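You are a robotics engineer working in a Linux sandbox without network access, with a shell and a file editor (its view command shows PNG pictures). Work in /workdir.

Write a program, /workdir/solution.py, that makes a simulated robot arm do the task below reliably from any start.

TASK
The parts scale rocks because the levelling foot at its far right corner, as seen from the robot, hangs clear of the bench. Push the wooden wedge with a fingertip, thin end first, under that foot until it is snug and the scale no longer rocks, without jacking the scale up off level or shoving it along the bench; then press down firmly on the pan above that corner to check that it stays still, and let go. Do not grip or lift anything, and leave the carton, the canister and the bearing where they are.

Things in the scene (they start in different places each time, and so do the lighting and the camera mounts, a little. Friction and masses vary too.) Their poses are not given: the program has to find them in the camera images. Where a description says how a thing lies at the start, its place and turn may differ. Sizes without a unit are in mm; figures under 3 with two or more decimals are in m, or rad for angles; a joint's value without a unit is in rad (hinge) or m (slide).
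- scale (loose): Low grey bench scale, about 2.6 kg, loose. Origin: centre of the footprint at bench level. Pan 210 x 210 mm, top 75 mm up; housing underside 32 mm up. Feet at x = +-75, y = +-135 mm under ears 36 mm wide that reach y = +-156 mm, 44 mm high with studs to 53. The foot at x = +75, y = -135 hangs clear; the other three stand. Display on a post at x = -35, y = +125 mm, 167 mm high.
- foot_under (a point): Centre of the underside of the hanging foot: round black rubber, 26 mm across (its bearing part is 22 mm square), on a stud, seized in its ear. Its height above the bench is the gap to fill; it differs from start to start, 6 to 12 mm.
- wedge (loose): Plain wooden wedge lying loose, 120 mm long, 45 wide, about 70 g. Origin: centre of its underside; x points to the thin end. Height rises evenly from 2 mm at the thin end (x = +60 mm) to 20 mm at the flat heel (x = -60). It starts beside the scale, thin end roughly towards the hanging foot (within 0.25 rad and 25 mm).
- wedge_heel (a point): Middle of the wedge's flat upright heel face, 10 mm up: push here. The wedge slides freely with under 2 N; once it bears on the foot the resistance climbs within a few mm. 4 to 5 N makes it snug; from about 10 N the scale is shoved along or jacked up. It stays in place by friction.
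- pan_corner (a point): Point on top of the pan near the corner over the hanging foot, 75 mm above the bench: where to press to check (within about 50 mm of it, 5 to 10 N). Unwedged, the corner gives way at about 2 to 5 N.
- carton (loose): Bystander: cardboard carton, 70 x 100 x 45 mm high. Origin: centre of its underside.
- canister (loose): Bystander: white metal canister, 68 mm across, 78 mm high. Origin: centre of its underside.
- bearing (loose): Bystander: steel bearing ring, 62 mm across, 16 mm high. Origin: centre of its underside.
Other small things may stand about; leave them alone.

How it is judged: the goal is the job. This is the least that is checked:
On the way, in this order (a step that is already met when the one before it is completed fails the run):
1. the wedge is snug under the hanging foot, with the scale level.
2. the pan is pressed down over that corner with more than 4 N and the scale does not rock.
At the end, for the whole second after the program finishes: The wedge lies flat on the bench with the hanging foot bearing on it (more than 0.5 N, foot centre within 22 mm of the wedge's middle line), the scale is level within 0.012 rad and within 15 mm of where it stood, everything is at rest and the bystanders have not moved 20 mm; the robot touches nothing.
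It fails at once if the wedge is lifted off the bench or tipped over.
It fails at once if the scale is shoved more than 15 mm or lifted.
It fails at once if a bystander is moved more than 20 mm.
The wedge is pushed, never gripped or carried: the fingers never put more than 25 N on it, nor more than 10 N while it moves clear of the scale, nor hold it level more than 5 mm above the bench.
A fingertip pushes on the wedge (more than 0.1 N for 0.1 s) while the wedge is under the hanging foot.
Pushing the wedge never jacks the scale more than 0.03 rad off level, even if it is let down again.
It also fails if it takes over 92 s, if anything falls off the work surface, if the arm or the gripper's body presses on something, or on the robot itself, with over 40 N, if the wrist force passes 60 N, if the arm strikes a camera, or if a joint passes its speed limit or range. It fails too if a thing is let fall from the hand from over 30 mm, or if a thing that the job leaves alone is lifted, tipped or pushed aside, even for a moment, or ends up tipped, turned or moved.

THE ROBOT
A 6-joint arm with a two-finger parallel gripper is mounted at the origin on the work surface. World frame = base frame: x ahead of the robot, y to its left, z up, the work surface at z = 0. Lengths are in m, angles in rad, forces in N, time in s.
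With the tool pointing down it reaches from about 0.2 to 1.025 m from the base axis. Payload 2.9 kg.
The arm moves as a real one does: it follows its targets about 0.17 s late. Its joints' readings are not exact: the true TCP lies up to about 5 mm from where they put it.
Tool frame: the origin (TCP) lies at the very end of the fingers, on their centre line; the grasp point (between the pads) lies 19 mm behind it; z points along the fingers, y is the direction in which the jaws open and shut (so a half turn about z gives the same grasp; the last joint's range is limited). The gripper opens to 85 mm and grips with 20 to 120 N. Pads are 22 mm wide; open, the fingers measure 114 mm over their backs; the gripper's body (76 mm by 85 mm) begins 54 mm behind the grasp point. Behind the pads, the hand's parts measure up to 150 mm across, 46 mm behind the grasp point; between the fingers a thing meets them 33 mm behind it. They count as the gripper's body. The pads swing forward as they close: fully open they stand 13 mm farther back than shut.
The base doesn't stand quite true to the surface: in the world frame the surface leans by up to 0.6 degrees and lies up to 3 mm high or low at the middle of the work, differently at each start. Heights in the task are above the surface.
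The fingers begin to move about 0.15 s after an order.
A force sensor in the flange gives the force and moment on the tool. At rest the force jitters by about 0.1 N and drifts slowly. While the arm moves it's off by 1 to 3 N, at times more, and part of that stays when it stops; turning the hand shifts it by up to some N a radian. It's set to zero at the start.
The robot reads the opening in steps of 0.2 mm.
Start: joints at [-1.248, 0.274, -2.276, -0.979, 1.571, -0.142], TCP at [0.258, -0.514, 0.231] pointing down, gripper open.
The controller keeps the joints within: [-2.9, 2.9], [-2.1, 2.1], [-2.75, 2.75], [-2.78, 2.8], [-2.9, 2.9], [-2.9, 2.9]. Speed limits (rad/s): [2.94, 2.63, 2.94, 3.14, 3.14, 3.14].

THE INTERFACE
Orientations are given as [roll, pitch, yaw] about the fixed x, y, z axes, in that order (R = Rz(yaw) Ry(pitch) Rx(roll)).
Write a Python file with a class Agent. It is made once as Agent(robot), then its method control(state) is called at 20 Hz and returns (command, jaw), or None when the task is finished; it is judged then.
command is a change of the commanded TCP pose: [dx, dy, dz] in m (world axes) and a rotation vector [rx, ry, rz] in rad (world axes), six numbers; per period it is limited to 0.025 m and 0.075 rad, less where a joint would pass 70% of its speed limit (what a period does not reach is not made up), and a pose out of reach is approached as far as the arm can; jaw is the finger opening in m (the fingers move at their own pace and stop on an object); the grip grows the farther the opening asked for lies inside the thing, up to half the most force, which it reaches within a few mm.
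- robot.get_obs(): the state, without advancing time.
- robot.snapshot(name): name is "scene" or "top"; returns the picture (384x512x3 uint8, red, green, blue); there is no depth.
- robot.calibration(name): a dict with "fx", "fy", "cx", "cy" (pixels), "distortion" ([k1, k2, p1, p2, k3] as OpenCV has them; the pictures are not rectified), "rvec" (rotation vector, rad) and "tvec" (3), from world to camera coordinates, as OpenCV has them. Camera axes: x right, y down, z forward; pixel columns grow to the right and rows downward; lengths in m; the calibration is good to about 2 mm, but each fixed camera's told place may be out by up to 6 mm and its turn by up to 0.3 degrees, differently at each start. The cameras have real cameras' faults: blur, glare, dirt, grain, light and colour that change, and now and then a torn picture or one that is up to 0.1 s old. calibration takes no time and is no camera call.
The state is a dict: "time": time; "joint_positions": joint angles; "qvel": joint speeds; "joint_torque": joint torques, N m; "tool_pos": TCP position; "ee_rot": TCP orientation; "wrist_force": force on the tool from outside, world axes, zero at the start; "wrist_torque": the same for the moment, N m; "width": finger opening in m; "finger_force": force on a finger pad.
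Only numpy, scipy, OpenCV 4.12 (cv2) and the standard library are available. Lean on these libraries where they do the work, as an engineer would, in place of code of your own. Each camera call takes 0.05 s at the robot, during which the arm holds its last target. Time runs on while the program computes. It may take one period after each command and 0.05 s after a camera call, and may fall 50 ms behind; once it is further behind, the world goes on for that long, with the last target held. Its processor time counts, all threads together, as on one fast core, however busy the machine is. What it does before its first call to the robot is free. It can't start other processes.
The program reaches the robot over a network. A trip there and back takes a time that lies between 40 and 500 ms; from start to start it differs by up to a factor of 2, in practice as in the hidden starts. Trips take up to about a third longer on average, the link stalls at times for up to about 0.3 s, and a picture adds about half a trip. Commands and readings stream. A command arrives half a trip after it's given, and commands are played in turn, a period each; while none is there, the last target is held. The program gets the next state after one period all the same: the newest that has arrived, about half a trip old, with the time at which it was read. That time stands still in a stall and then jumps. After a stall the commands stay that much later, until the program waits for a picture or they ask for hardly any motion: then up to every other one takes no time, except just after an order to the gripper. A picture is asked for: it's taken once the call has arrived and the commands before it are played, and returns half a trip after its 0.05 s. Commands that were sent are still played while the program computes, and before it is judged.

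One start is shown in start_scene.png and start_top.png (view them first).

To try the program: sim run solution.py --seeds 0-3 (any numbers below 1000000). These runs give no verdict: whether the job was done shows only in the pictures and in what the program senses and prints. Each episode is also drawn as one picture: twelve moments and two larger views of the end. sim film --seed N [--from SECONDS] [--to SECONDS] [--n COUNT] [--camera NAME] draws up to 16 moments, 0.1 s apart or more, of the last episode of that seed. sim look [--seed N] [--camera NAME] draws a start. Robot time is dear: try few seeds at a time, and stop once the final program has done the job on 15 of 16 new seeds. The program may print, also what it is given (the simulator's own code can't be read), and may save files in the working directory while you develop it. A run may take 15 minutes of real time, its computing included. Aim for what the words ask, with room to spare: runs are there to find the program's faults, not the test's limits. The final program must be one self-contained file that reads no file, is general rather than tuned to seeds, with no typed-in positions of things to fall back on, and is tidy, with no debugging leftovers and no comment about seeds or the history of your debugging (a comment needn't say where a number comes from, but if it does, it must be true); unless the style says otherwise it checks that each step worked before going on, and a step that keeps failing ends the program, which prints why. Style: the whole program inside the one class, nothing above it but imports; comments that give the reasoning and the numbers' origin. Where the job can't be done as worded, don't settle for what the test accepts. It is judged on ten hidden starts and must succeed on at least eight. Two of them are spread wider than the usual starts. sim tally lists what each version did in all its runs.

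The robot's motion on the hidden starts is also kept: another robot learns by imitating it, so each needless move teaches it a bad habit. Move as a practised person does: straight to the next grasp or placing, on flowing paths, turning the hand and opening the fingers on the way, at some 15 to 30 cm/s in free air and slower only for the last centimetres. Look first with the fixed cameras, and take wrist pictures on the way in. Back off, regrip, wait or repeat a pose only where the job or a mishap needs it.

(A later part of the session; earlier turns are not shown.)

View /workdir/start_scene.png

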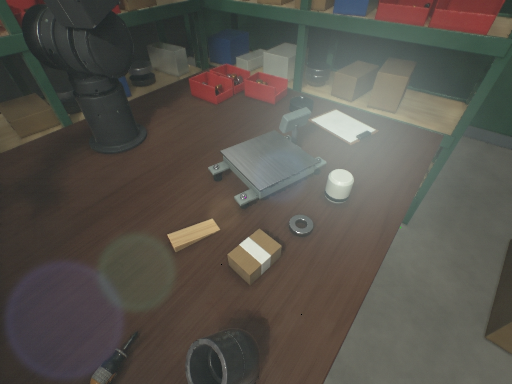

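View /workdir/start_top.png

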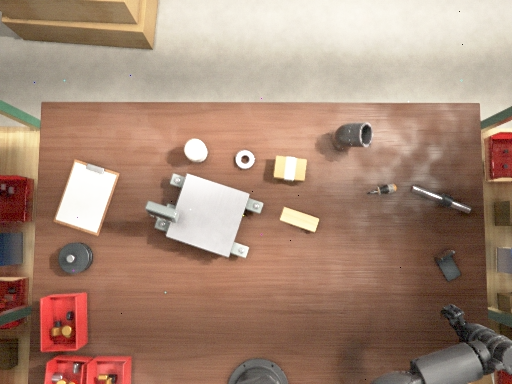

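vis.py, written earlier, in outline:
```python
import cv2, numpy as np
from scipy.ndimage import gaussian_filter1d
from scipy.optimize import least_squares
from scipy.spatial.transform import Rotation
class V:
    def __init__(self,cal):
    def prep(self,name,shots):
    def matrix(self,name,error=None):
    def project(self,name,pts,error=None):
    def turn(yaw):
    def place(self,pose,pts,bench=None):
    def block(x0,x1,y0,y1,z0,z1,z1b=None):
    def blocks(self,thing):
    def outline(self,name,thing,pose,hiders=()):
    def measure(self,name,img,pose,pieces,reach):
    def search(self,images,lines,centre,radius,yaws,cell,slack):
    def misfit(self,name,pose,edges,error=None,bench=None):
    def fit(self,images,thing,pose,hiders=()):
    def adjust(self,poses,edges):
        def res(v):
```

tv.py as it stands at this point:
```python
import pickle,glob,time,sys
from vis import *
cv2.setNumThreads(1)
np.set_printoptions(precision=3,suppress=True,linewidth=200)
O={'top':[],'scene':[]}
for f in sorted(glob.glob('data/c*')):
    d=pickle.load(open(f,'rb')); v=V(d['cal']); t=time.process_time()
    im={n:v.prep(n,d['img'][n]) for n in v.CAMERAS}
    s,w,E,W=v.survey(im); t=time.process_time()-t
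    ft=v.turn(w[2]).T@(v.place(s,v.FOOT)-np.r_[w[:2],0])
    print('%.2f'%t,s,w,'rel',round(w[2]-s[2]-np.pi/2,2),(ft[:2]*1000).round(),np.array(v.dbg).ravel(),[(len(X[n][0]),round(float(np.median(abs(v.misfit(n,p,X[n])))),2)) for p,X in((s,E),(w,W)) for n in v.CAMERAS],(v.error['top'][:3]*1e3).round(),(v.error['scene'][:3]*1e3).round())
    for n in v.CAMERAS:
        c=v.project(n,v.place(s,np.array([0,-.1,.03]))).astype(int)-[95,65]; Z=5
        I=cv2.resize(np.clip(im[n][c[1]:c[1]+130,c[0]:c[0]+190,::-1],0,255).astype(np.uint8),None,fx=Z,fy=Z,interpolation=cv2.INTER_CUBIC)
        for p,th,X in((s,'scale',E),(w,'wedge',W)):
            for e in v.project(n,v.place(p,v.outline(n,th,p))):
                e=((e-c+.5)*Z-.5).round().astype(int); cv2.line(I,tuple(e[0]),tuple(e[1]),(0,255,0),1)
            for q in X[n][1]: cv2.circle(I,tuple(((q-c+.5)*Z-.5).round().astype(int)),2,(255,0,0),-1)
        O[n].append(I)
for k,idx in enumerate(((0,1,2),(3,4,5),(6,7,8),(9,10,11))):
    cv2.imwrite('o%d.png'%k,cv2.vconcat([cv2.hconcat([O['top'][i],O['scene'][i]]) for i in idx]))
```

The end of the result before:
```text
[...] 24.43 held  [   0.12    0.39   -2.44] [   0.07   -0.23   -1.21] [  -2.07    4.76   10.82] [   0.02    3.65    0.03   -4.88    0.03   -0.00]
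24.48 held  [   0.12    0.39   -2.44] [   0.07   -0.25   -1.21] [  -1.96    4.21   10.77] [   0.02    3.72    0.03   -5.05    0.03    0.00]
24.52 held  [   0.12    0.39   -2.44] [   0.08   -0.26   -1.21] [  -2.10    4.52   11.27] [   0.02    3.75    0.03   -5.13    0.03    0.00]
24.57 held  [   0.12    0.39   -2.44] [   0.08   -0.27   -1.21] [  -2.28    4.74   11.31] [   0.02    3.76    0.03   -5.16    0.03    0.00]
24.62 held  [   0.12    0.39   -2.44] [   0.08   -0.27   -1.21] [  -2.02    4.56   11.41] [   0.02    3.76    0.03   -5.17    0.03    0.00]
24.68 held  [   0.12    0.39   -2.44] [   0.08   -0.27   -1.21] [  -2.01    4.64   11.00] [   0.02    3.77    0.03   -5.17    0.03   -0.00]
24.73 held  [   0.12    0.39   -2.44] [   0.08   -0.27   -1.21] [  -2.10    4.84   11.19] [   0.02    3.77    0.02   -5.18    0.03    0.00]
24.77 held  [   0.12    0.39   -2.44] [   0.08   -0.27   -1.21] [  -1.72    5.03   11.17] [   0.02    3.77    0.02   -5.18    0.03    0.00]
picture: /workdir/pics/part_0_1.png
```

```bash
cd /workdir; cat > m.py <<'E'
import numpy as np
def wrench(xp,k,corner=True):
    # no-slip point xp from heel, curvature k (1/mm) -> (d, beta)
    if corner: P=np.array([[0,22.5],[0,-22.5],[120,22.5],[120,-22.5]]); N=np.array([.318,.318,.182,.182])
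    else:
        x,y=np.meshgrid(np.arange(2,120,4.),np.arange(-20,21,5.)); P=np.c_[x.ravel(),y.ravel()]; N=20-.15*P[:,0]; N/=N.sum()
    v=np.c_[1-k*P[:,1],k*(P[:,0]-xp)]; f=v/np.linalg.norm(v,axis=1)[:,None]*N[:,None]
    F=f.sum(0); M=(P[:,0]*f[:,1]-P[:,1]*f[:,0]).sum(); return M/F[0],F[1]/F[0]
for R in(300,200,150,110,80):
    print(R,[ '%d: d%.0f b%.2f | d%.0f b%.2f'%(xp,*wrench(xp,1/R),*wrench(xp,1/R,False)) for xp in(0,40,70,90,110)])
def miss(X,Y,xp,R,end=30):
    # foot in the wedge's frame (from centre); turn until aligned or X=end
    th=0
    while X>end and Y>0:
        X,Y=X-1+Y/R,Y-(X+60-xp)/R; th+=1/R
    return 'miss %.0f at X%.0f th %.2f'%(Y,X,th)
for X,Y in((105,48),(100,51),(89,65),(140,55),(115,27),(125,40)):
    print(X,Y,[miss(X,Y,*c) for c in((0,300),(40,200),(70,150),(90,110),(90,80))])
E
python3 m.py
```

```text
300 ['0: d17 b0.14 | d9 b0.14', '40: d12 b0.01 | d4 b0.01', '70: d7 b-0.09 | d-1 b-0.09', '90: d5 b-0.15 | d-4 b-0.15', '110: d2 b-0.22 | d-7 b-0.22']
200 ['0: d24 b0.20 | d14 b0.21', '40: d17 b0.01 | d5 b0.02', '70: d11 b-0.13 | d-1 b-0.13', '90: d7 b-0.22 | d-5 b-0.23', '110: d3 b-0.32 | d-10 b-0.33']
150 ['0: d30 b0.25 | d18 b0.28', '40: d23 b0.01 | d7 b0.02', '70: d16 b-0.17 | d-1 b-0.17', '90: d10 b-0.29 | d-7 b-0.30', '110: d4 b-0.41 | d-13 b-0.43']
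110 ['0: d38 b0.31 | d23 b0.37', '40: d30 b-0.01 | d9 b0.03', '70: d23 b-0.22 | d-2 b-0.23', '90: d16 b-0.37 | d-10 b-0.40', '110: d6 b-0.52 | d-18 b-0.58']
80 ['0: d45 b0.36 | d30 b0.50', '40: d41 b-0.05 | d12 b0.03', '70: d34 b-0.30 | d-2 b-0.31', '90: d24 b-0.46 | d-13 b-0.54', '110: d10 b-0.64 | d-25 b-0.78']
105 48 ['miss 12 at X30 th 0.28', 'miss 9 at X29 th 0.44', 'miss 12 at X30 th 0.61', 'miss 12 at X30 th 0.88', 'miss -0 at X48 th 0.95']
100 51 ['miss 18 at X30 th 0.26', 'miss 15 at X30 th 0.42', 'miss 17 at X29 th 0.59', 'miss 18 at X30 th 0.87', 'miss 4 at X29 th 1.19']
89 65 ['miss 37 at X30 th 0.24', 'miss 34 at X30 th 0.39', 'miss 35 at X30 th 0.58', 'miss 35 at X29 th 0.93', 'miss 19 at X30 th 1.32']
140 55 ['miss -0 at X40 th 0.36', 'miss -0 at X61 th 0.45', 'miss -0 at X69 th 0.57', 'miss -0 at X85 th 0.65', 'miss -0 at X110 th 0.56']
115 27 ['miss -0 at X63 th 0.18', 'miss -0 at X70 th 0.24', 'miss -0 at X70 th 0.33', 'miss -0 at X75 th 0.41', 'miss -1 at X90 th 0.38']
125 40 ['miss -0 at X49 th 0.27', 'miss -0 at X61 th 0.35', 'miss -0 at X63 th 0.47', 'miss -0 at X73 th 0.56', 'miss -0 at X95 th 0.49']
```

```bash
cd /workdir; python3 -c "
import pickle
from vis import *
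R=[]
for f in('597','599'):
  d=pickle.load(open('data/e_%s.pkl'%f,'rb')); v=V(d['cal']); sc,w,v.error,v.bench=d['info']
  for k in(4,5):
    im,st,tag=d['pics'][k]; n='scene'
    c=v.project(n,st['tool_pos']); o=c.astype(int)-[20,30]; Z=12
    I=cv2.resize(np.clip(im[n][o[1]:o[1]+44,o[0]:o[0]+40,::-1]*1.5,0,255).astype(np.uint8),None,fx=Z,fy=Z,interpolation=cv2.INTER_CUBIC)
    B=v.project(n,v.block(-11,11,-14.5,14.5,0,37)@v.turn(st['ee_rot'][2]).T+st['tool_pos'])
    B=((B-o+.5)*Z).astype(np.int32); cv2.polylines(I,[B[:4],B[4:]],True,(0,255,0))
    R.append(I)
cv2.imwrite('a.png',cv2.hconcat(R))"
```

View /workdir/a.png

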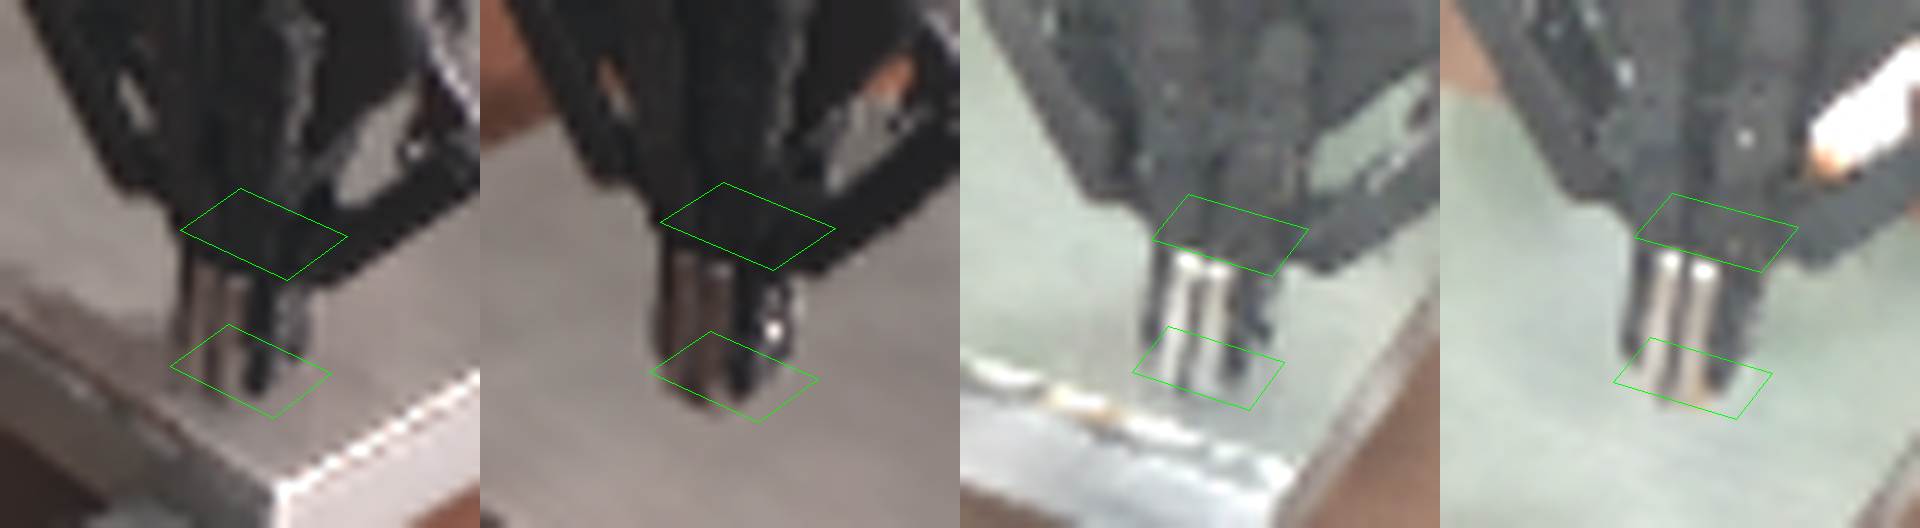

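```bash
cd /workdir; cat > solution.py <<'E'
import cv2
import numpy as np
from scipy.interpolate import BPoly
from scipy.ndimage import gaussian_filter1d
from scipy.optimize import least_squares
from scipy.spatial.transform import Rotation


class Agent:
    """Wedges the hanging foot of the scale, then presses on the pan to check it.

    The outlines of scale and wedge are fitted to both fixed cameras at once. The shut
    fingers make one blunt tip, whose flat side steers the wedge by its heel until it points
    at the foot. The last centimetres, and the press, go by the wrist force.

    A thing's pose is [x, y, yaw] on the bench. The hand always points down; its pose is
    [x, y, z, yaw]. Units are m, rad, N and s, except that shapes are listed in mm.
    """

    class Mishap(Exception):
        """A step did not work; the message says why."""

    PERIOD = 0.05
    CAMERAS = ("top", "scene")
    TRIES = 3
    LAST_TRY_BY = 60.0      # a try takes up to about 30 s of the 92 allowed

    # Points and sizes in the things' own frames, from the task's description.
    FOOT = np.array([0.075, -0.135, 0.0])
    PRESS = np.array([0.075, -0.083, 0.075])    # leaves the tip 10 mm inside the pan's rim
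    HEEL = -0.060
    HALF_WIDTH = 0.0225
    CENTROID = -0.0164      # of the wedge's side, a trapezium 20 and 2 mm high
    TIP = 0.011             # from the TCP to the pushing side: half a pad's width

    # The wedge rises 0.15 mm per mm, so the near edge of the 22 mm foot meets it with the
    # foot's centre at wedge x = 44 mm for a 6 mm gap and at x = 4 mm for a 12 mm gap.
    LOOK_AT = 0.090         # the thin end still shows in front of the ear
    FEEL_FROM = 0.053       # 44 mm, plus room for a skew foot and for the cameras' error
    FEEL_TO = -0.012

    # Steering. Pushed at the heel, the wedge turns like a trailer being backed, about an
    # axle near its thin end. With the axle at x = 30 mm and a radius of 130 mm, summing the
    # bench's friction puts the push some 12 mm off the middle line and 0.35 rad askew: the
    # 26 mm wide tip and its friction can give that, so the heel stays flat against it.
    AXLE = 0.030
    MAX_CURVATURE = 1 / 0.130
    STRIDE = 0.0005
    STAND_OFF = 0.014       # cameras and arm together may misplace the tip by about 10 mm
    PUSH_HEIGHT = 0.011     # mid-heel, as bench and arm may be 8 mm out either way

    # Straight edges for the coarse search: (direction, x, y, z, length), in mm.
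    SCALE_LINES = ([("x", x, y, 75, 65) for x in (-70, 0, 70) for y in (-105, 105)]
                   + [("y", x, y, 75, 65) for y in (-70, 0, 70) for x in (-105, 105)]
                   + [("x", x, y, 44, 35) for x in (-75, 75) for y in (-156, 156)]
                   + [("y", x, y, 44, 35) for x in (-93, -57, 57, 93) for y in (-135, 135)])
    # The wedge's ends count twice, as they alone fix its place lengthwise.
    WEDGE_LINES = ([("x", x, y, 11 - 0.15 * x, 40) for x in (-40, 0, 40) for y in (-22.5, 22.5)]
                   + [("y", x, 0, 11 - 0.15 * x, 40) for x in (-60, 60)] * 2)

    def __init__(self, robot):
        self.robot = robot
        self.lens = {}
        for name in self.CAMERAS:
            c = robot.calibration(name)
            matrix = np.array([[c["fx"], 0, c["cx"]], [0, c["fy"], c["cy"]], [0, 0, 1]])
            rotation = Rotation.from_rotvec(c["rvec"]).as_matrix()
            self.lens[name] = (matrix, np.asarray(c["distortion"], float), rotation,
                               -rotation.T @ c["tvec"])
        # The middle of the work is taken to be where the top camera looks.
        _, _, rotation, centre = self.lens["top"]
        self.middle = centre - rotation[2] * centre[2] / rotation[2, 2]
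        self.mount_error = {name: np.zeros(6) for name in self.CAMERAS}   # shift, turn
        self.bench = np.zeros(3)        # height at the middle, slope along x and along y
        self.scale = self.wedge = self.hand = self.state = self.delay = None
        self.fresh = True
        self.forces = []
        self.steps = self.job()

    def control(self, state):
        if self.state is None:
            self.hand = np.r_[state["tool_pos"], state["ee_rot"][2]]
        self.fresh = self.state is None or state["time"] > self.state["time"]
        if self.fresh:
            self.forces.append(np.array(state["wrist_force"]))
        self.state = state
        target = next(self.steps, None)
        if target is None:
            return None
        change, self.hand = target - self.hand, target
        return np.r_[change[:3], 0, 0, change[3]], 0.0

    # ------------------------------------------------------------------ the job

    def job(self):
        """Yields the hand's target for each period, until the job is done or given up."""
        if not any(self.survey(shots) for shots in (2, 3, 5)):
            print("Stopped: the scale and the wedge cannot be made out in the pictures.")
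            return
        for attempt in range(self.TRIES):
            try:
                if attempt:
                    self.find_wedge_again()
                if abs(self.foot_in(self.steer(self.wedge, self.FEEL_FROM)[-1])[1]) > 0.008:
                    yield from self.nudge_sideways()
                yield from self.push_to_foot()
                yield from self.push_snug()
                yield from self.press_pan()
                print("Done: the wedge is snug and the scale stays still under the press.")
                return
            except self.Mishap as mishap:
                print(f"Try {attempt + 1} failed: {mishap}.")
                yield from self.stand_back()
            if self.state["time"] > self.LAST_TRY_BY:
                break
        print("Stopped: the scale could not be steadied, for the reasons above.")

    def nudge_sideways(self):
        """Shifts a wedge that lies too far off line to be steered in the room left."""
        shift = self.foot_in(self.wedge)[1]
        side = np.sign(shift)
        # Pushed at its centroid the wedge slides without turning. It is only 13 mm high
        # there, so the tip goes low. The jaws lie along the wedge, where the hand is slim
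        # towards the bystanders.
        touch = -side * (self.HALF_WIDTH + self.TIP)
        start, end = self.place(self.wedge, np.array(
            [[self.CENTROID, touch - side * self.STAND_OFF, 0.007],
             [self.CENTROID, touch + shift, 0.007]]))
        yaw = self.hand_yaw(self.wedge[2] + np.pi / 2, 0.0, start)
        start, end = np.r_[start, yaw], np.r_[end, yaw]
        yield from self.follow([(self.swoop(start + [0, 0, 0.008, 0], 0.0), 0.28),
                                (np.linspace(start + [0, 0, 0.008, 0], start, 9), 0.015)])
        # Should the tip have met the bench, it comes up so as not to scrape along it.
        yield from self.hold(self.delay)
        if self.extra_force()[2] > 2:
            start[2] += 0.004
            end[2] += 0.004
        yield from self.follow([(np.linspace(start, end, 40), 0.05)])
        self.wedge = np.r_[self.place(self.wedge, np.array([0, shift, 0]))[:2], self.wedge[2]]
        behind = self.place(self.wedge, np.array([self.HEEL - 0.045, 0, 0.06]))
        away = (start - end) / np.linalg.norm(start - end) * 0.015
        clear = end + away + [0, 0, 0.06, 0]
        behind = np.r_[behind, self.hand_yaw(self.wedge[2], 0.0, behind)]
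        yield from self.follow([(self.curve(end + away, clear, clear, behind), 0.2)])
        yield from self.hold(0.1)
        self.find_wedge_again()

    def push_to_foot(self):
        """Comes down behind the heel and steers the thin end in under the foot."""
        poses = self.steer(self.wedge, self.FEEL_FROM)
        turn = poses[-1, 2] - poses[0, 2]
        # The tip stands a little to the outside of the turn, where the push has to act.
        outside = -np.clip(0.008 * turn, -0.005, 0.005)
        contact = np.array([self.HEEL - self.TIP, outside, self.PUSH_HEIGHT])
        start = self.place(self.wedge, contact - [self.STAND_OFF, 0, 0])
        start = np.r_[start, self.hand_yaw(self.wedge[2], turn, start)]
        legs = [(self.swoop(start, 0.02, self.wedge[2]), 0.28)]
        ahead = self.foot_in(self.wedge)[0]
        if ahead < self.FEEL_FROM + self.STAND_OFF:
            # The wedge may bear already, so even the heel has to be found by feel.
            yield from self.follow(legs)
            self.wedge[:2] -= self.STAND_OFF * self.turn(self.wedge[2])[:2, 0]
            return
        # One look on the way, after at least 20 mm, shows whether the wedge is following
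        # and takes out the error between arm and cameras while there is room to steer.
        poses = self.steer(self.wedge, max(min(self.LOOK_AT, ahead - 0.02), self.FEEL_FROM))
        path = self.hand_path(poses, contact, start[3])
        path = gaussian_filter1d(np.r_[np.linspace(start, path[0], 28, endpoint=False), path],
                                 3, axis=0, mode="nearest")
        yield from self.follow(legs + [(path, 0.07)])
        yield from self.hold(0.1)
        self.wedge = poses[-1]
        seen = self.track_wedge(self.look(1))
        if seen is None or np.linalg.norm(seen[:2] - self.wedge[:2]) > 0.018:
            raise self.Mishap("the wedge did not follow the fingertip")
        yaw = self.hand[3] + seen[2] - self.wedge[2]
        poses = self.steer(seen, self.FEEL_FROM)
        self.wedge = poses[-1]
        if abs(self.foot_in(self.wedge)[1]) > 0.014:
            raise self.Mishap("the wedge has run too far off line")
        # If the heel has come askew, the hand turns flat against it as it goes.
        path = self.hand_path(poses, self.tip_in(seen), yaw)
        path[:, 3] += (self.hand[3] - yaw) * np.linspace(1, 0, len(path))
        yield from self.follow([(path, 0.06)], end_speed=0.004)

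    def push_snug(self):
        """Creeps on until the wedge resists with 4 to 5 N."""
        # The resistance was measured to climb by up to 2.5 N/mm. With 1.3 mm under way when
        # the first 1.2 N show, it stays below 5 N; the rest is done at a quarter the speed.
        speed = 0.0013 / self.delay
        along = self.turn(self.wedge[2])[:, 0]
        room = self.foot_in(self.wedge)[0] - self.FEEL_TO
        start = self.hand[:3].copy()
        first, zero, bearing_at = len(self.forces), None, None
        while True:
            gone = (self.hand[:3] - start) @ along
            # The sensor's offset wanders, so the force of free sliding (about 0.5 N) is
            # the zero, and it is kept up to date for as long as the wedge is free.
            if bearing_at is None:
                past = self.forces[first:-15][-40:]
                zero = np.median(past if len(past) > 5 else self.forces[first - 4:first + 6], 0)
            resistance = (zero - np.mean(self.forces[-2:], axis=0)) @ along
            if resistance < 0.9:
                bearing_at = None
            elif resistance > 1.2 and bearing_at is None:
                bearing_at = gone
            # 6 mm past the first bearing would lift the foot by 0.9 mm, half of what level
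            # allows: the push ends there at the latest, and the press will tell.
            if resistance > 4.0 or (resistance > 2.0 and gone - bearing_at > 0.006):
                break
            if gone > room:
                raise self.Mishap("the wedge went all the way in without bearing on the foot")
            rise = along[:2] @ self.bench[1:]
            yield self.creep(np.r_[along[:2], rise], speed if bearing_at is None else speed / 4)
        self.wedge[:2] += gone * along[:2]
        yield from self.hold(self.delay)
        if (zero - np.mean(self.forces[-3:], axis=0)) @ along < 2.0:
            raise self.Mishap("the wedge's resistance did not last")

    def press_pan(self):
        """Presses on the corner with about 7 N, checks that it stays still, and lets go."""
        # Arm and bench together may be 8 mm out in height, so the feeling starts above that.
        above = self.place(self.scale, self.PRESS + [0, 0, 0.010])
        swing = np.arctan2(above[1], above[0]) - np.arctan2(self.hand[1], self.hand[0])
        above = np.r_[above, self.hand[3] + swing]      # the last joint need not turn
        # Straight off the heel first, so that the tip does not drag the wedge up.
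        back = self.hand - np.r_[0.018 * self.turn(self.wedge[2])[:, 0], 0]
        path = self.curve(back, back + [0, 0, 0.11, 0], back + [0, 0, 0.13, 0],
                          above + [0, 0, 0.05, 0], above)
        yield from self.follow([(path, 0.22)], end_speed=0.002, guarded=False)
        yield from self.hold(0.15)

        # Against the pan the arm gives about 10 N per mm commanded, as measured, so only
        # 0.5 mm may be under way when the touch shows.
        down = np.array([0, 0, -1.0])
        first = len(self.forces)
        while True:
            zero = np.median(self.forces[first - 3:][-25:], axis=0)[2]
            load = self.forces[-1][2] - zero
            if load > 1.5:
                touch = self.state["tool_pos"][2]
                yield from self.hold(self.delay)
                if np.mean(self.forces[-3:], axis=0)[2] - zero > 1.2:
                    break
            if self.hand[2] < above[2] - 0.026:
                raise self.Mishap("the pan was not where it was seen")
            yield self.creep(down, 0.0005 / self.delay)

        firm = 0
        for _ in range(120):
            load = np.mean(self.forces[-3:], axis=0)[2] - zero
            # A supported corner sinks by a few tenths of a mm; a loose one by its gap.
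            if touch - self.state["tool_pos"][2] > 0.0012:
                raise self.Mishap("the corner gave way under the press")
            firm = firm + 1 if load > 5.5 else 0
            if firm >= 10:
                break
            yield self.creep(down, max(6.5 - load, 0) / 10e3 / (2 * self.delay))
        else:
            raise self.Mishap("the press never became firm")

        # With the hand over the pan the wedge is in plain view.
        seen = self.track_wedge(self.look(1))
        if seen is not None:
            self.wedge = seen
            if abs(self.foot_in(seen)[1]) > self.HALF_WIDTH - 0.002:
                raise self.Mishap("the foot stands on the wedge's very edge")
        yield from self.follow([(self.curve(self.hand + [0, 0, 0.05, 0]), 0.15)], guarded=False)

    def stand_back(self):
        """Lifts the hand off whatever it touches and clears the view of the wedge."""
        back = self.hand - np.r_[0.012 * self.turn(self.wedge[2])[:, 0], 0]
        up = back + [0, 0, max(0.13 - back[2], 0.05), 0]
        first = back + [0, 0, 0.004, 0] if self.hand[2] < 0.03 else self.hand + [0, 0, 0.02, 0]
        behind = np.r_[self.place(self.wedge, np.array([self.HEEL - 0.08, 0, 0.12])), up[3]]
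        yield from self.follow([(self.curve(first, up, up, behind), 0.2)], guarded=False)
        yield from self.hold(0.15)

    # ------------------------------------------------------------------ planning

    @staticmethod
    def turn(yaw):
        c, s = np.cos(yaw), np.sin(yaw)
        return np.array([[c, -s, 0], [s, c, 0], [0, 0, 1]])

    def place(self, pose, points, bench=None):
        """World coordinates of points given in the frame of a thing on the bench."""
        bench = self.bench if bench is None else bench
        world = points @ self.turn(pose[2]).T + [pose[0], pose[1], 0]
        world[..., 2] += bench[0] + (world[..., :2] - self.middle[:2]) @ bench[1:]
        return world

    def foot_in(self, wedge):
        """How far the hanging foot lies ahead and to the left of a wedge's centre."""
        return (self.place(self.scale, self.FOOT)[:2] - wedge[:2]) @ self.turn(wedge[2])[:2, :2]

    def tip_in(self, wedge):
        """The commanded TCP in a wedge's frame."""
        offset = (self.hand[:3] - self.place(wedge, np.zeros(3))) @ self.turn(wedge[2])
        return np.r_[offset[:2], self.PUSH_HEIGHT]

    def steer(self, wedge, until):
        """The wedge's poses as it is steered on until the foot is `until` ahead of it."""
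        poses = [np.array(wedge)]
        x, y = self.foot_in(wedge)
        while x > until and len(poses) < 600:
            # The one arc whose tangent meets the foot 30 mm ahead of the axle, which is
            # just before the wedge can bear. The floor keeps the law tame near its end.
            reach = max((x - self.AXLE) ** 2 + y ** 2 - 0.030 ** 2, 0.025 ** 2)
            bend = np.clip(2 * y / reach, -self.MAX_CURVATURE, self.MAX_CURVATURE)
            twist = np.array([1, -bend * self.AXLE, bend]) * self.STRIDE
            poses.append(poses[-1] + self.turn(poses[-1][2]) @ twist)
            x, y = self.foot_in(poses[-1])
        return np.array(poses)

    def hand_path(self, poses, contact, yaw):
        """The hand's poses if it moves as one body with the wedge, starting at `yaw`."""
        return np.array([np.r_[self.place(p, contact), yaw + p[2] - poses[0, 2]] for p in poses])

    def hand_yaw(self, heading, turn, where):
        """Of the two yaws that push along `heading`, the nearer that leaves room to turn."""
        # With the hand down, the last joint stands at the bearing from the base less the
        # yaw; 2.4 of its 2.9 rad leaves room for the base's swing during the push.
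        bearing = np.arctan2(where[1], where[0])
        yaws = [yaw for yaw in heading + np.pi * np.arange(-3, 3)
                if max(abs(bearing - yaw), abs(bearing - yaw - turn)) < 2.4]
        return min(yaws, key=lambda yaw: abs(yaw - self.hand[3]))

    # ------------------------------------------------------------------ motion

    def curve(self, *points):
        """A Bezier curve from the hand through the given control poses."""
        return BPoly(np.array([self.hand, *points])[:, None], [0, 1])(np.linspace(0, 1, 200))

    def swoop(self, goal, run_in, heading=0.0):
        """A curve that stays over the bystanders, drops steeply and levels out at `goal`."""
        behind = goal - np.r_[run_in * self.turn(heading)[:, 0], 0]
        over = behind + [0, 0, min(0.14, self.hand[2] - goal[2]), 0]
        return self.curve(over, (over + behind) / 2, behind, goal)

    def follow(self, legs, end_speed=0.0, guarded=True):
        """Runs through (path, top speed) legs in one flowing move."""
        path = np.concatenate([[self.hand]] + [leg for leg, _ in legs])
        speed = np.concatenate([[0.0]] + [np.full(len(leg), top) for leg, top in legs])
        # A radian counts as 0.22 m, which keeps turns within 0.075 rad a period.
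        steps = np.diff(path, axis=0)
        length = np.maximum(np.linalg.norm(steps[:, :3], axis=1), 0.22 * abs(steps[:, 3]))
        keep = np.r_[True, length > 1e-6]
        path, speed, steps, length = path[keep], speed[keep], steps[keep[1:]], length[keep[1:]]
        if len(path) < 3:
            return
        # Speeding up, braking and cornering all stay within 0.6 m/s^2.
        swerve = np.linalg.norm(np.diff(steps[:, :3] / length[:, None], axis=0), axis=1)
        swerve = gaussian_filter1d(swerve, 2) / gaussian_filter1d(length[1:], 2)
        speed[1:-1] = np.minimum(speed[1:-1], np.sqrt(0.6 / (swerve + 1e-6)))
        speed[-1] = end_speed
        run = np.r_[0, np.cumsum(length)]
        speed = np.sqrt(np.min(speed ** 2 + 2 * 0.6 * abs(run[:, None] - run), axis=1))
        clock = np.r_[0, np.cumsum(2 * length / (speed[1:] + speed[:-1]))]
        ticks = np.linspace(0, clock[-1], int(clock[-1] / self.PERIOD) + 2)[1:]
        for pose in np.column_stack([np.interp(ticks, clock, axis) for axis in path.T]):
            # Motion alone disturbs the sensor by up to about 4 N.
            if guarded and np.linalg.norm(self.extra_force()) > 8:
                raise self.Mishap("the hand met something on its way")
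            yield pose

    def creep(self, direction, speed):
        """One slow step, left out while the link stalls and no force can be read."""
        return self.hand + np.r_[direction, 0] * speed * self.PERIOD * self.fresh

    def hold(self, seconds):
        for _ in range(round(seconds / self.PERIOD)):
            yield self.hand

    def extra_force(self):
        """The present force, less what it has mostly been in the last one and a half s."""
        return np.mean(self.forces[-2:], axis=0) - np.median(self.forces[-30:], axis=0)

    # ------------------------------------------------------------------ seeing

    def look(self, shots):
        """An undistorted picture from each camera, averaged against the grain."""
        images, times = {}, [self.robot.get_obs()["time"]]
        for name in self.CAMERAS:
            frames = []
            for _ in range(shots):
                frames.append(self.robot.snapshot(name))
                times.append(self.robot.get_obs()["time"])
            images[name] = cv2.undistort(np.mean(frames, axis=0, dtype=np.float32),
                                         *self.lens[name][:2])
        if self.delay is None:
            # From a force arising to the arm standing: a trip over the link, a period and
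            # the arm's 0.17 s. A picture takes just a trip and a period.
            self.delay = np.median(np.diff(times)) + 0.17
        return images

    def survey(self, shots):
        """Finds the scale, then the wedge; says whether both outlines were really there."""
        images = self.look(shots)
        self.mount_error = {name: np.zeros(6) for name in self.CAMERAS}
        # The hanging foot is the far right one, so the scale is turned by under 0.9 rad.
        guess = self.search(images, self.SCALE_LINES, self.middle, 0.4,
                            np.arange(-0.9, 0.91, 0.06), 0.006, 2)
        # The cameras disagree by several mm, so at first each is fitted by itself.
        scale_edges = {}
        for name in self.CAMERAS:
            scale, edges, _ = self.fit({name: images[name]}, "scale", guess[name])
            scale_edges.update(edges)
        scale, = self.reconcile([scale], [scale_edges])
        self.scale, scale_edges, scale_share = self.fit(images, "scale", scale)
        wedge, wedge_edges, wedge_share = self.search_wedge(images)
        self.scale, self.wedge = self.reconcile([self.scale, wedge], [scale_edges, wedge_edges])
        return min(scale_share, wedge_share) > 0.6

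    def search_wedge(self, images):
        """Looks for the wedge all over the bench beside the hanging foot."""
        centre = self.place(self.scale, self.FOOT - [0, 0.12, 0])
        yaws = self.scale[2] + np.pi / 2 + np.arange(-0.78, 0.79, 0.06)
        guess = self.search(images, self.WEDGE_LINES, centre, 0.12, yaws, 0.0035, 1)
        return self.fit(images, "wedge", np.mean(list(guess.values()), axis=0))

    def track_wedge(self, images):
        """The wedge's pose near where it is thought to be, or None if it is not there."""
        # It can mainly stray by swinging about its heel, so that is where the starts differ.
        heel = self.place(self.wedge, np.array([self.HEEL, 0, 0]))[:2]
        best, best_share = None, 0.55
        for swing in (0, 0.12, -0.12):
            yaw = self.wedge[2] + swing
            guess = np.r_[heel - self.HEEL * self.turn(yaw)[:2, 0], yaw]
            pose, _, share = self.fit(images, "wedge", guess)
            if share > best_share:
                best, best_share = pose, share
            if share > 0.8:
                break
        return best

    def find_wedge_again(self):
        images = self.look(2)
        pose = self.track_wedge(images)
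        if pose is None:
            pose, _, share = self.search_wedge(images)
            if share < 0.6:
                raise self.Mishap("the wedge cannot be seen any more")
        self.wedge = pose

    def camera(self, name, error=None):
        """The projection matrix, with the mount's error taken out."""
        matrix, _, rotation, centre = self.lens[name]
        error = self.mount_error[name] if error is None else error
        rotation = cv2.Rodrigues(error[3:])[0] @ rotation
        return matrix @ np.c_[rotation, -rotation @ (centre + error[:3])]

    def project(self, name, points, error=None):
        camera = self.camera(name, error)
        rays = points @ camera[:, :3].T + camera[:, 3]
        return rays[..., :2] / rays[..., 2:]

    def search(self, images, lines, centre, radius, yaws, cell, slack):
        """Each camera's pose for the place where both see most of the given edges.

        The cameras may disagree by `slack` cells.
        """
        half = int(radius / cell)
        scores = {name: np.array([self.edge_score(name, soft, lines, centre, yaw, half, cell)
                                  for yaw in yaws])
                  for name, image in images.items()
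                  for soft in [cv2.GaussianBlur(image, (0, 0), 0.8)]}
        window = np.ones((2 * slack + 1,) * 2, np.uint8)
        total = sum(np.array([cv2.dilate(s, window) for s in stack]) for stack in scores.values())
        best, row, column = np.unravel_index(total.argmax(), total.shape)
        top, left = max(row - slack, 0), max(column - slack, 0)
        poses = {}
        for name, stack in scores.items():
            i, j = cv2.minMaxLoc(stack[best, top:row + slack + 1, left:column + slack + 1])[3]
            offset = self.turn(yaws[best])[:2, :2] @ [left + i - half, top + j - half]
            poses[name] = np.r_[centre[:2] + offset * cell, yaws[best]]
        return poses

    def edge_score(self, name, image, lines, centre, yaw, half, cell):
        """For a grid of places turned by `yaw`, how well a thing there matches the picture."""
        size = half + int(max(max(abs(x), abs(y)) for _, x, y, _, _ in lines) / 1000 / cell) + 2
        axes = self.turn(yaw)[:, :2] * cell
        planes, strengths, score = {}, {}, 0
        for direction, x, y, z, length in lines:
            if z not in planes:
                # The picture as a plan of the level at the edge's own height.
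                corner = np.r_[centre[:2], z / 1000] - axes @ [size, size]
                planes[z] = cv2.warpPerspective(
                    image, self.camera(name) @ np.vstack([np.c_[axes, corner], [0, 0, 1]]),
                    (2 * size + 1,) * 2, flags=cv2.INTER_LINEAR | cv2.WARP_INVERSE_MAP,
                    borderMode=cv2.BORDER_REPLICATE)
            key = direction, z, length
            if key not in strengths:
                # Averaging along the edge cancels grain. Weighing the colour step against
                # its surroundings makes glare and gloom alike, and no one edge can dominate.
                count = int(length / 1000 / cell) | 1
                kernels = np.full(count, 1 / count, np.float32), np.float32([-1, 0, 1])
                step = cv2.sepFilter2D(planes[z], -1, *kernels[::1 if direction == "x" else -1])
                step = cv2.sqrt(cv2.transform(step * step, np.ones((1, 3))))
                strengths[key] = step / (step + 2 * cv2.blur(step, (15, 15)) + 6)
            i, j = size + round(y / 1000 / cell), size + round(x / 1000 / cell)
            score = score + strengths[key][i - half:i + half + 1, j - half:j + half + 1]
        return score

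    @staticmethod
    def block(x0, x1, y0, y1, z0, z1, z1_at_x1=None):
        """The corners, in m, of a block given in mm; its top may slope along x."""
        z2 = z1 if z1_at_x1 is None else z1_at_x1
        return np.array([(x, y, z) for x, top in ((x0, z1), (x1, z2))
                         for y in (y0, y1) for z in (z0, top)]) / 1000

    def blocks(self, thing):
        if thing == "wedge":
            return [self.block(-60, 60, -22.5, 22.5, 0, 20, 2)]
        # The pan, the housing (its width read off the pictures) and the four ears.
        return ([self.block(-105, 105, -105, 105, 66, 75), self.block(-100, 100, -100, 100, 32, 66)]
                + [self.block(x - 18, x + 18, *span, 32, 44)
                   for x in (-75, 75) for span in ((-156, -100), (100, 156))])

    def obstacles(self, thing, pose):
        """Rough convex shapes, in the world, of what may hide a part of the thing."""
        hand, bearing = self.hand[:3], np.arctan2(self.hand[1], self.hand[0])
        fingers = self.block(-15, 15, -18, 18, -3, 40)
        knuckles = np.r_[self.block(-18, 18, -25, 25, 30, 40), self.block(-25, 25, -68, 68, 60, 110)]
        wrist, forearm = self.block(-42, 42, -42, 42, 75, 330), self.block(-300, 0, -45, 45, 220, 330)
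        shapes = [hand + part @ self.turn(self.hand[3]).T for part in (fingers, knuckles)]
        shapes += [hand + part @ self.turn(bearing).T for part in (wrist, forearm)]
        if thing == "scale":
            return shapes + [self.place(pose, self.block(-65, -5, 70, 180, 30, 167))]   # display
        foot = self.FOOT + self.block(-13, 13, -13, 13, 6, 32)
        return shapes + [self.place(self.scale, part) for part in self.blocks("scale") + [foot]]

    def outline(self, name, thing, pose):
        """The visible outline as pieces about 10 pixels long, in the thing's own frame."""
        blocks = self.blocks(thing)
        corners = [self.project(name, self.place(pose, b)).astype(np.float32) for b in blocks]
        hulls = [cv2.convexHull(c) for c in corners]
        hulls += [cv2.convexHull(self.project(name, shape).astype(np.float32))
                  for shape in self.obstacles(thing, pose)]
        pieces = []
        for index, (block, pixels) in enumerate(zip(blocks, corners)):
            others = hulls[:index] + hulls[index + 1:]
            ring = cv2.convexHull(pixels, returnPoints=False).ravel()
            for a, b in zip(ring, np.roll(ring, -1)):
                length = np.linalg.norm(pixels[b] - pixels[a])
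                if length < 6:
                    continue
                # The last pixel at each end is left out, as blur rounds the corners.
                cuts = np.linspace(1 / length, 1 - 1 / length, max(1, round(length / 9)) + 1)
                for span in zip(cuts, cuts[1:]):
                    probes = pixels[a] + np.outer(np.linspace(*span, 5)[1::2], pixels[b] - pixels[a])
                    if all(cv2.pointPolygonTest(hull, tuple(probe), True) < -1
                           for hull in others for probe in probes):
                        pieces.append(block[a] + np.outer(span, block[b] - block[a]))
        return np.array(pieces).reshape(-1, 2, 3)

    def measure(self, name, image, pose, pieces, reach, pale):
        """The sharpest colour step within `reach` pixels across each piece of outline.

        Returns the pieces' middles, the pixels found and the outward normals. For a `pale`
        thing only steps that get darker outwards count.
        """
        if not len(pieces):
            return np.zeros((0, 3)), np.zeros((0, 2)), np.zeros((0, 2))
        ends = self.project(name, self.place(pose, pieces))
        along = ends[:, 1] - ends[:, 0]
        normal = np.c_[along[:, 1], -along[:, 0]] / np.linalg.norm(along, axis=1)[:, None]
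        offsets = np.arange(-reach - 2, reach + 2.01, 0.1)
        grid = (np.linspace(ends[:, 0], ends[:, 1], 10, axis=1)[:, :, None]
                + normal[:, None, None] * offsets[:, None]).astype(np.float32)
        strips = cv2.remap(image, grid.reshape(-1, len(offsets), 2), None, cv2.INTER_LINEAR)
        profile = strips.reshape(len(ends), 10, len(offsets), 3).mean(axis=1)
        slope = 10 * gaussian_filter1d(profile, 6, axis=1, order=1)[:, 20:-20]
        offsets = offsets[20:-20]
        strength = np.linalg.norm(slope, axis=2) * ((slope.sum(axis=2) < 0) | (not pale))
        peak = np.argmax(strength * np.exp(-0.5 * (offsets / (1.5 * reach)) ** 2), axis=1)
        found = (peak > 0) & (peak < len(offsets) - 1) & (strength.max(axis=1) > 6)
        pixels = ends.mean(axis=1) + normal * offsets[peak][:, None]
        return pieces.mean(axis=1)[found], pixels[found], normal[found]

    def misfit(self, name, pose, edges, error=None, bench=None):
        """How many pixels the model's outline lies outside each measured edge."""
        points, pixels, normals = edges
        model = self.project(name, self.place(pose, points, bench), error)
        return np.sum((model - pixels) * normals, axis=1)

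    def fit(self, images, thing, guess):
        """Refines a pose; also returns the edges and the share of the outline they confirm."""
        pose, spread = guess, np.array([0.008, 0.008, 0.15])

        def misfits(trial):
            return np.concatenate([self.misfit(name, trial, e) for name, e in edges.items()])

        for reach in (4, 3, 2.5):
            pieces = {name: self.outline(name, thing, pose) for name in images}
            edges = {name: self.measure(name, image, pose, pieces[name], reach, thing == "wedge")
                     for name, image in images.items()}
            # A weak pull to the guess holds whatever the visible edges leave open.
            pose = least_squares(lambda p: np.r_[misfits(p), 0.5 * (p - guess) / spread], pose,
                                 loss="cauchy", f_scale=reach / 4, x_scale=spread, ftol=1e-3).x
        expected = max(sum(map(len, pieces.values())), 5)
        return pose, edges, np.sum(abs(misfits(pose)) < 0.9) / expected

    def reconcile(self, poses, edges):
        """Solves for the things' poses, the mounts' errors and the bench's lie together."""
        # Standard deviations: about half the stated bounds of 6 mm and 0.3 degrees for a
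        # camera, and of 3 mm and 0.6 degrees for the bench.
        spread = np.r_[([0.003] * 3 + [0.0026] * 3) * 2, 0.0015, 0.005, 0.005]

        def residuals(values):
            errors, parts = values[:15] * spread, [values[:15]]
            for pose, seen in zip(values[15:].reshape(-1, 3), edges):
                for name, error in zip(self.CAMERAS, errors[:12].reshape(2, 6)):
                    # Edges are good to half a pixel; stray ones are given less weight.
                    miss = self.misfit(name, pose, seen[name], error, errors[12:]) / 0.5
                    parts.append(miss / (1 + miss ** 2 / 4) ** 0.25)
            return np.concatenate(parts)

        values = least_squares(residuals, np.r_[np.zeros(15), np.ravel(poses)],
                               x_scale="jac", ftol=1e-3).x
        errors = values[:15] * spread
        self.mount_error = dict(zip(self.CAMERAS, errors[:12].reshape(2, 6)))
        self.bench = errors[12:]
        return values[15:].reshape(-1, 3)
E
cat > wrap.py <<'E'

import pickle
Base=Agent
class Agent(Base):
    def __init__(s,r):
        Base.__init__(s,r); s.log=[]; s.pics=[]; s.tag=''; s.tr=[]; s.w0=None
    def control(s,st):
        out=Base.control(s,st); s.log.append((st,s.hand[:3].copy(),s.hand[3],s.tag))
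        if out is None:
            key='%d_%d'%(s.scale[0]*1000,s.scale[1]*1000)
            pickle.dump(dict(log=s.log,pics=s.pics,tr=s.tr,cal={n:s.robot.calibration(n) for n in s.CAMERAS},info=(s.scale,s.w0,s.mount_error,s.bench)),open('/workdir/data/r_%s.pkl'%key,'wb')); print(key)
        return out
    def look(s,k):
        im=Base.look(s,k); s.pics.append(({n:i.astype(np.float16) for n,i in im.items()},s.hand.copy(),s.tag)); return im
    def survey(s,k):
        ok=Base.survey(s,k); s.w0=s.wedge.copy(); print('survey',ok,s.scale.round(3),'foot',(s.foot_in(s.wedge)*1e3).round(),'rel %.2f delay %.2f'%(s.wedge[2]-s.scale[2]-np.pi/2,s.delay)); return ok
    def fit(s,*a):
        o=Base.fit(s,*a); s.lastfit=(round(o[2],2),[len(e[0]) for e in o[1].values()]); return o
    def track_wedge(s,im):
        p=Base.track_wedge(s,im); s.tr.append((len(s.pics)-1,s.wedge.copy(),p))
        print(' track',s.tag,'pred',(s.foot_in(s.wedge)*1e3).round(1),None if p is None else ('seen',(s.foot_in(p)*1e3).round(1),'dyaw %.3f'%(p[2]-s.wedge[2]),'rel %.2f'%(p[2]-s.scale[2]-np.pi/2)),s.lastfit); return p
    def nudge_sideways(s):
        s.tag='nudge'; print(' nudge'); yield from Base.nudge_sideways(s)
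    def push_to_foot(s):
        s.tag='push'; yield from Base.push_to_foot(s)
    def push_snug(s):
        s.tag='snug'; n=len(s.forces); yield from Base.push_snug(s)
        F=np.array(s.forces[n:]); z=np.median(F[:-25][-40:],0) if len(F)>30 else F[0]; f=(F-z)@s.turn(s.wedge[2])
        print(' snug t=%.1f final'%s.state['time'],f[-3:].mean(0).round(1),'peak %.1f'%(-f[:,0].min()))
    def press_pan(s):
        s.tag='press'; n=len(s.log); yield from Base.press_pan(s)
        L=s.log[n:]; F=np.array([l[0]['wrist_force'] for l in L]); Z=np.array([l[0]['tool_pos'][2] for l in L]); k=Z[60:].argmin()+60
        z=np.median(F[k-50:k-25],0); f=F-z; i=np.argmax((f[:,2]>1.5)&(Z<Z[k]+.0012)&(np.arange(len(Z))>50))
        print(' press zerr %.1f sink %.2f hold'%((Z[k]-s.place(s.scale,s.PRESS)[2])*1e3,(Z[i]-Z[k])*1e3),np.median(f[i+8:i+16],0).round(1),'peak %.1f'%f[i:,2].max(),'q6 %.2f'%max(abs(l[0]['joint_positions'][5]) for l in s.log))
E
cat > go.sh <<'E'
cat solution.py wrap.py > dev.py; sim run dev.py --seeds $1 | grep -v '^  printed' | sed 's/(forces smoothed.*limit)//'
E
cat > tv.py <<'E'
import pickle,glob,time,numpy as np,cv2
from solution import Agent
cv2.setNumThreads(1)
class R:
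    def __init__(s,d): s.d=d; s.k=0; s.t=0
    def calibration(s,n): return s.d['cal'][n]
    def get_obs(s): return dict(time=s.t)
    def snapshot(s,n): s.k+=1; s.t+=.1; return s.d['img'][n][s.k%2]
if __name__=='__main__':
  for f in sorted(glob.glob('data/c*')):
    d=pickle.load(open(f,'rb')); a=Agent(R(d)); a.hand=np.r_[d['st']['tool_pos'],-1.1]; t=time.process_time()
    sh=[]; fit=a.fit
    def F(*x): o=fit(*x); sh.append(round(float(o[2]),2)); return o
    a.fit=F
    ok=a.survey(2); p=a.steer(a.wedge,a.FEEL_FROM)
    print(ok,'%.2f'%(time.process_time()-t),a.scale.round(3),(a.foot_in(a.wedge)*1e3).round(),sh,(a.foot_in(p[-1])*1e3).round(),round(p[-1,2]-p[0,2],2))
E
OMP_NUM_THREADS=1 python3 tv.py
```

```text
True 0.63 [ 0.518  0.05  -0.355] [153.  29.] [1.0, 0.65, 0.92, 0.65] [53.  0.] 0.37
True 0.60 [0.599 0.267 0.072] [119.  -6.] [1.0, 0.83, 0.92, 0.86] [53. -0.] -0.1
True 0.61 [ 0.528  0.111 -0.395] [131.  19.] [1.0, 0.75, 0.9, 0.72] [53.  0.] 0.28
True 0.56 [ 0.548  0.159 -0.107] [135. -18.] [1.0, 0.54, 0.95, 0.75] [53. -0.] -0.26
True 0.58 [ 0.52   0.165 -0.365] [115. -28.] [1.0, 0.89, 0.95, 0.87] [53. -1.] -0.46
True 0.54 [ 0.558  0.281 -0.259] [140.  26.] [1.0, 0.88, 0.94, 0.77] [53.  0.] 0.36
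True 0.58 [ 0.597  0.237 -0.285] [166.  -5.] [1.0, 0.85, 0.93, 0.92] [53. -0.] -0.06
True 0.57 [ 0.553  0.159 -0.211] [126.  -4.] [1.0, 0.85, 0.93, 0.92] [53. -0.] -0.07
True 0.57 [ 0.612  0.245 -0.012] [105.  48.] [1.0, 1.0, 1.0, 0.67] [53. 22.] 0.53
True 0.56 [ 0.454  0.239 -0.009] [138.  23.] [1.0, 0.83, 0.96, 0.95] [53.  0.] 0.32
True 0.57 [ 0.531  0.094 -0.329] [127. -13.] [1.0, 0.93, 0.97, 0.76] [53. -0.] -0.2
True 0.58 [ 0.418  0.183 -0.383] [162. -15.] [0.88, 0.63, 0.88, 0.83] [53. -0.] -0.18
```

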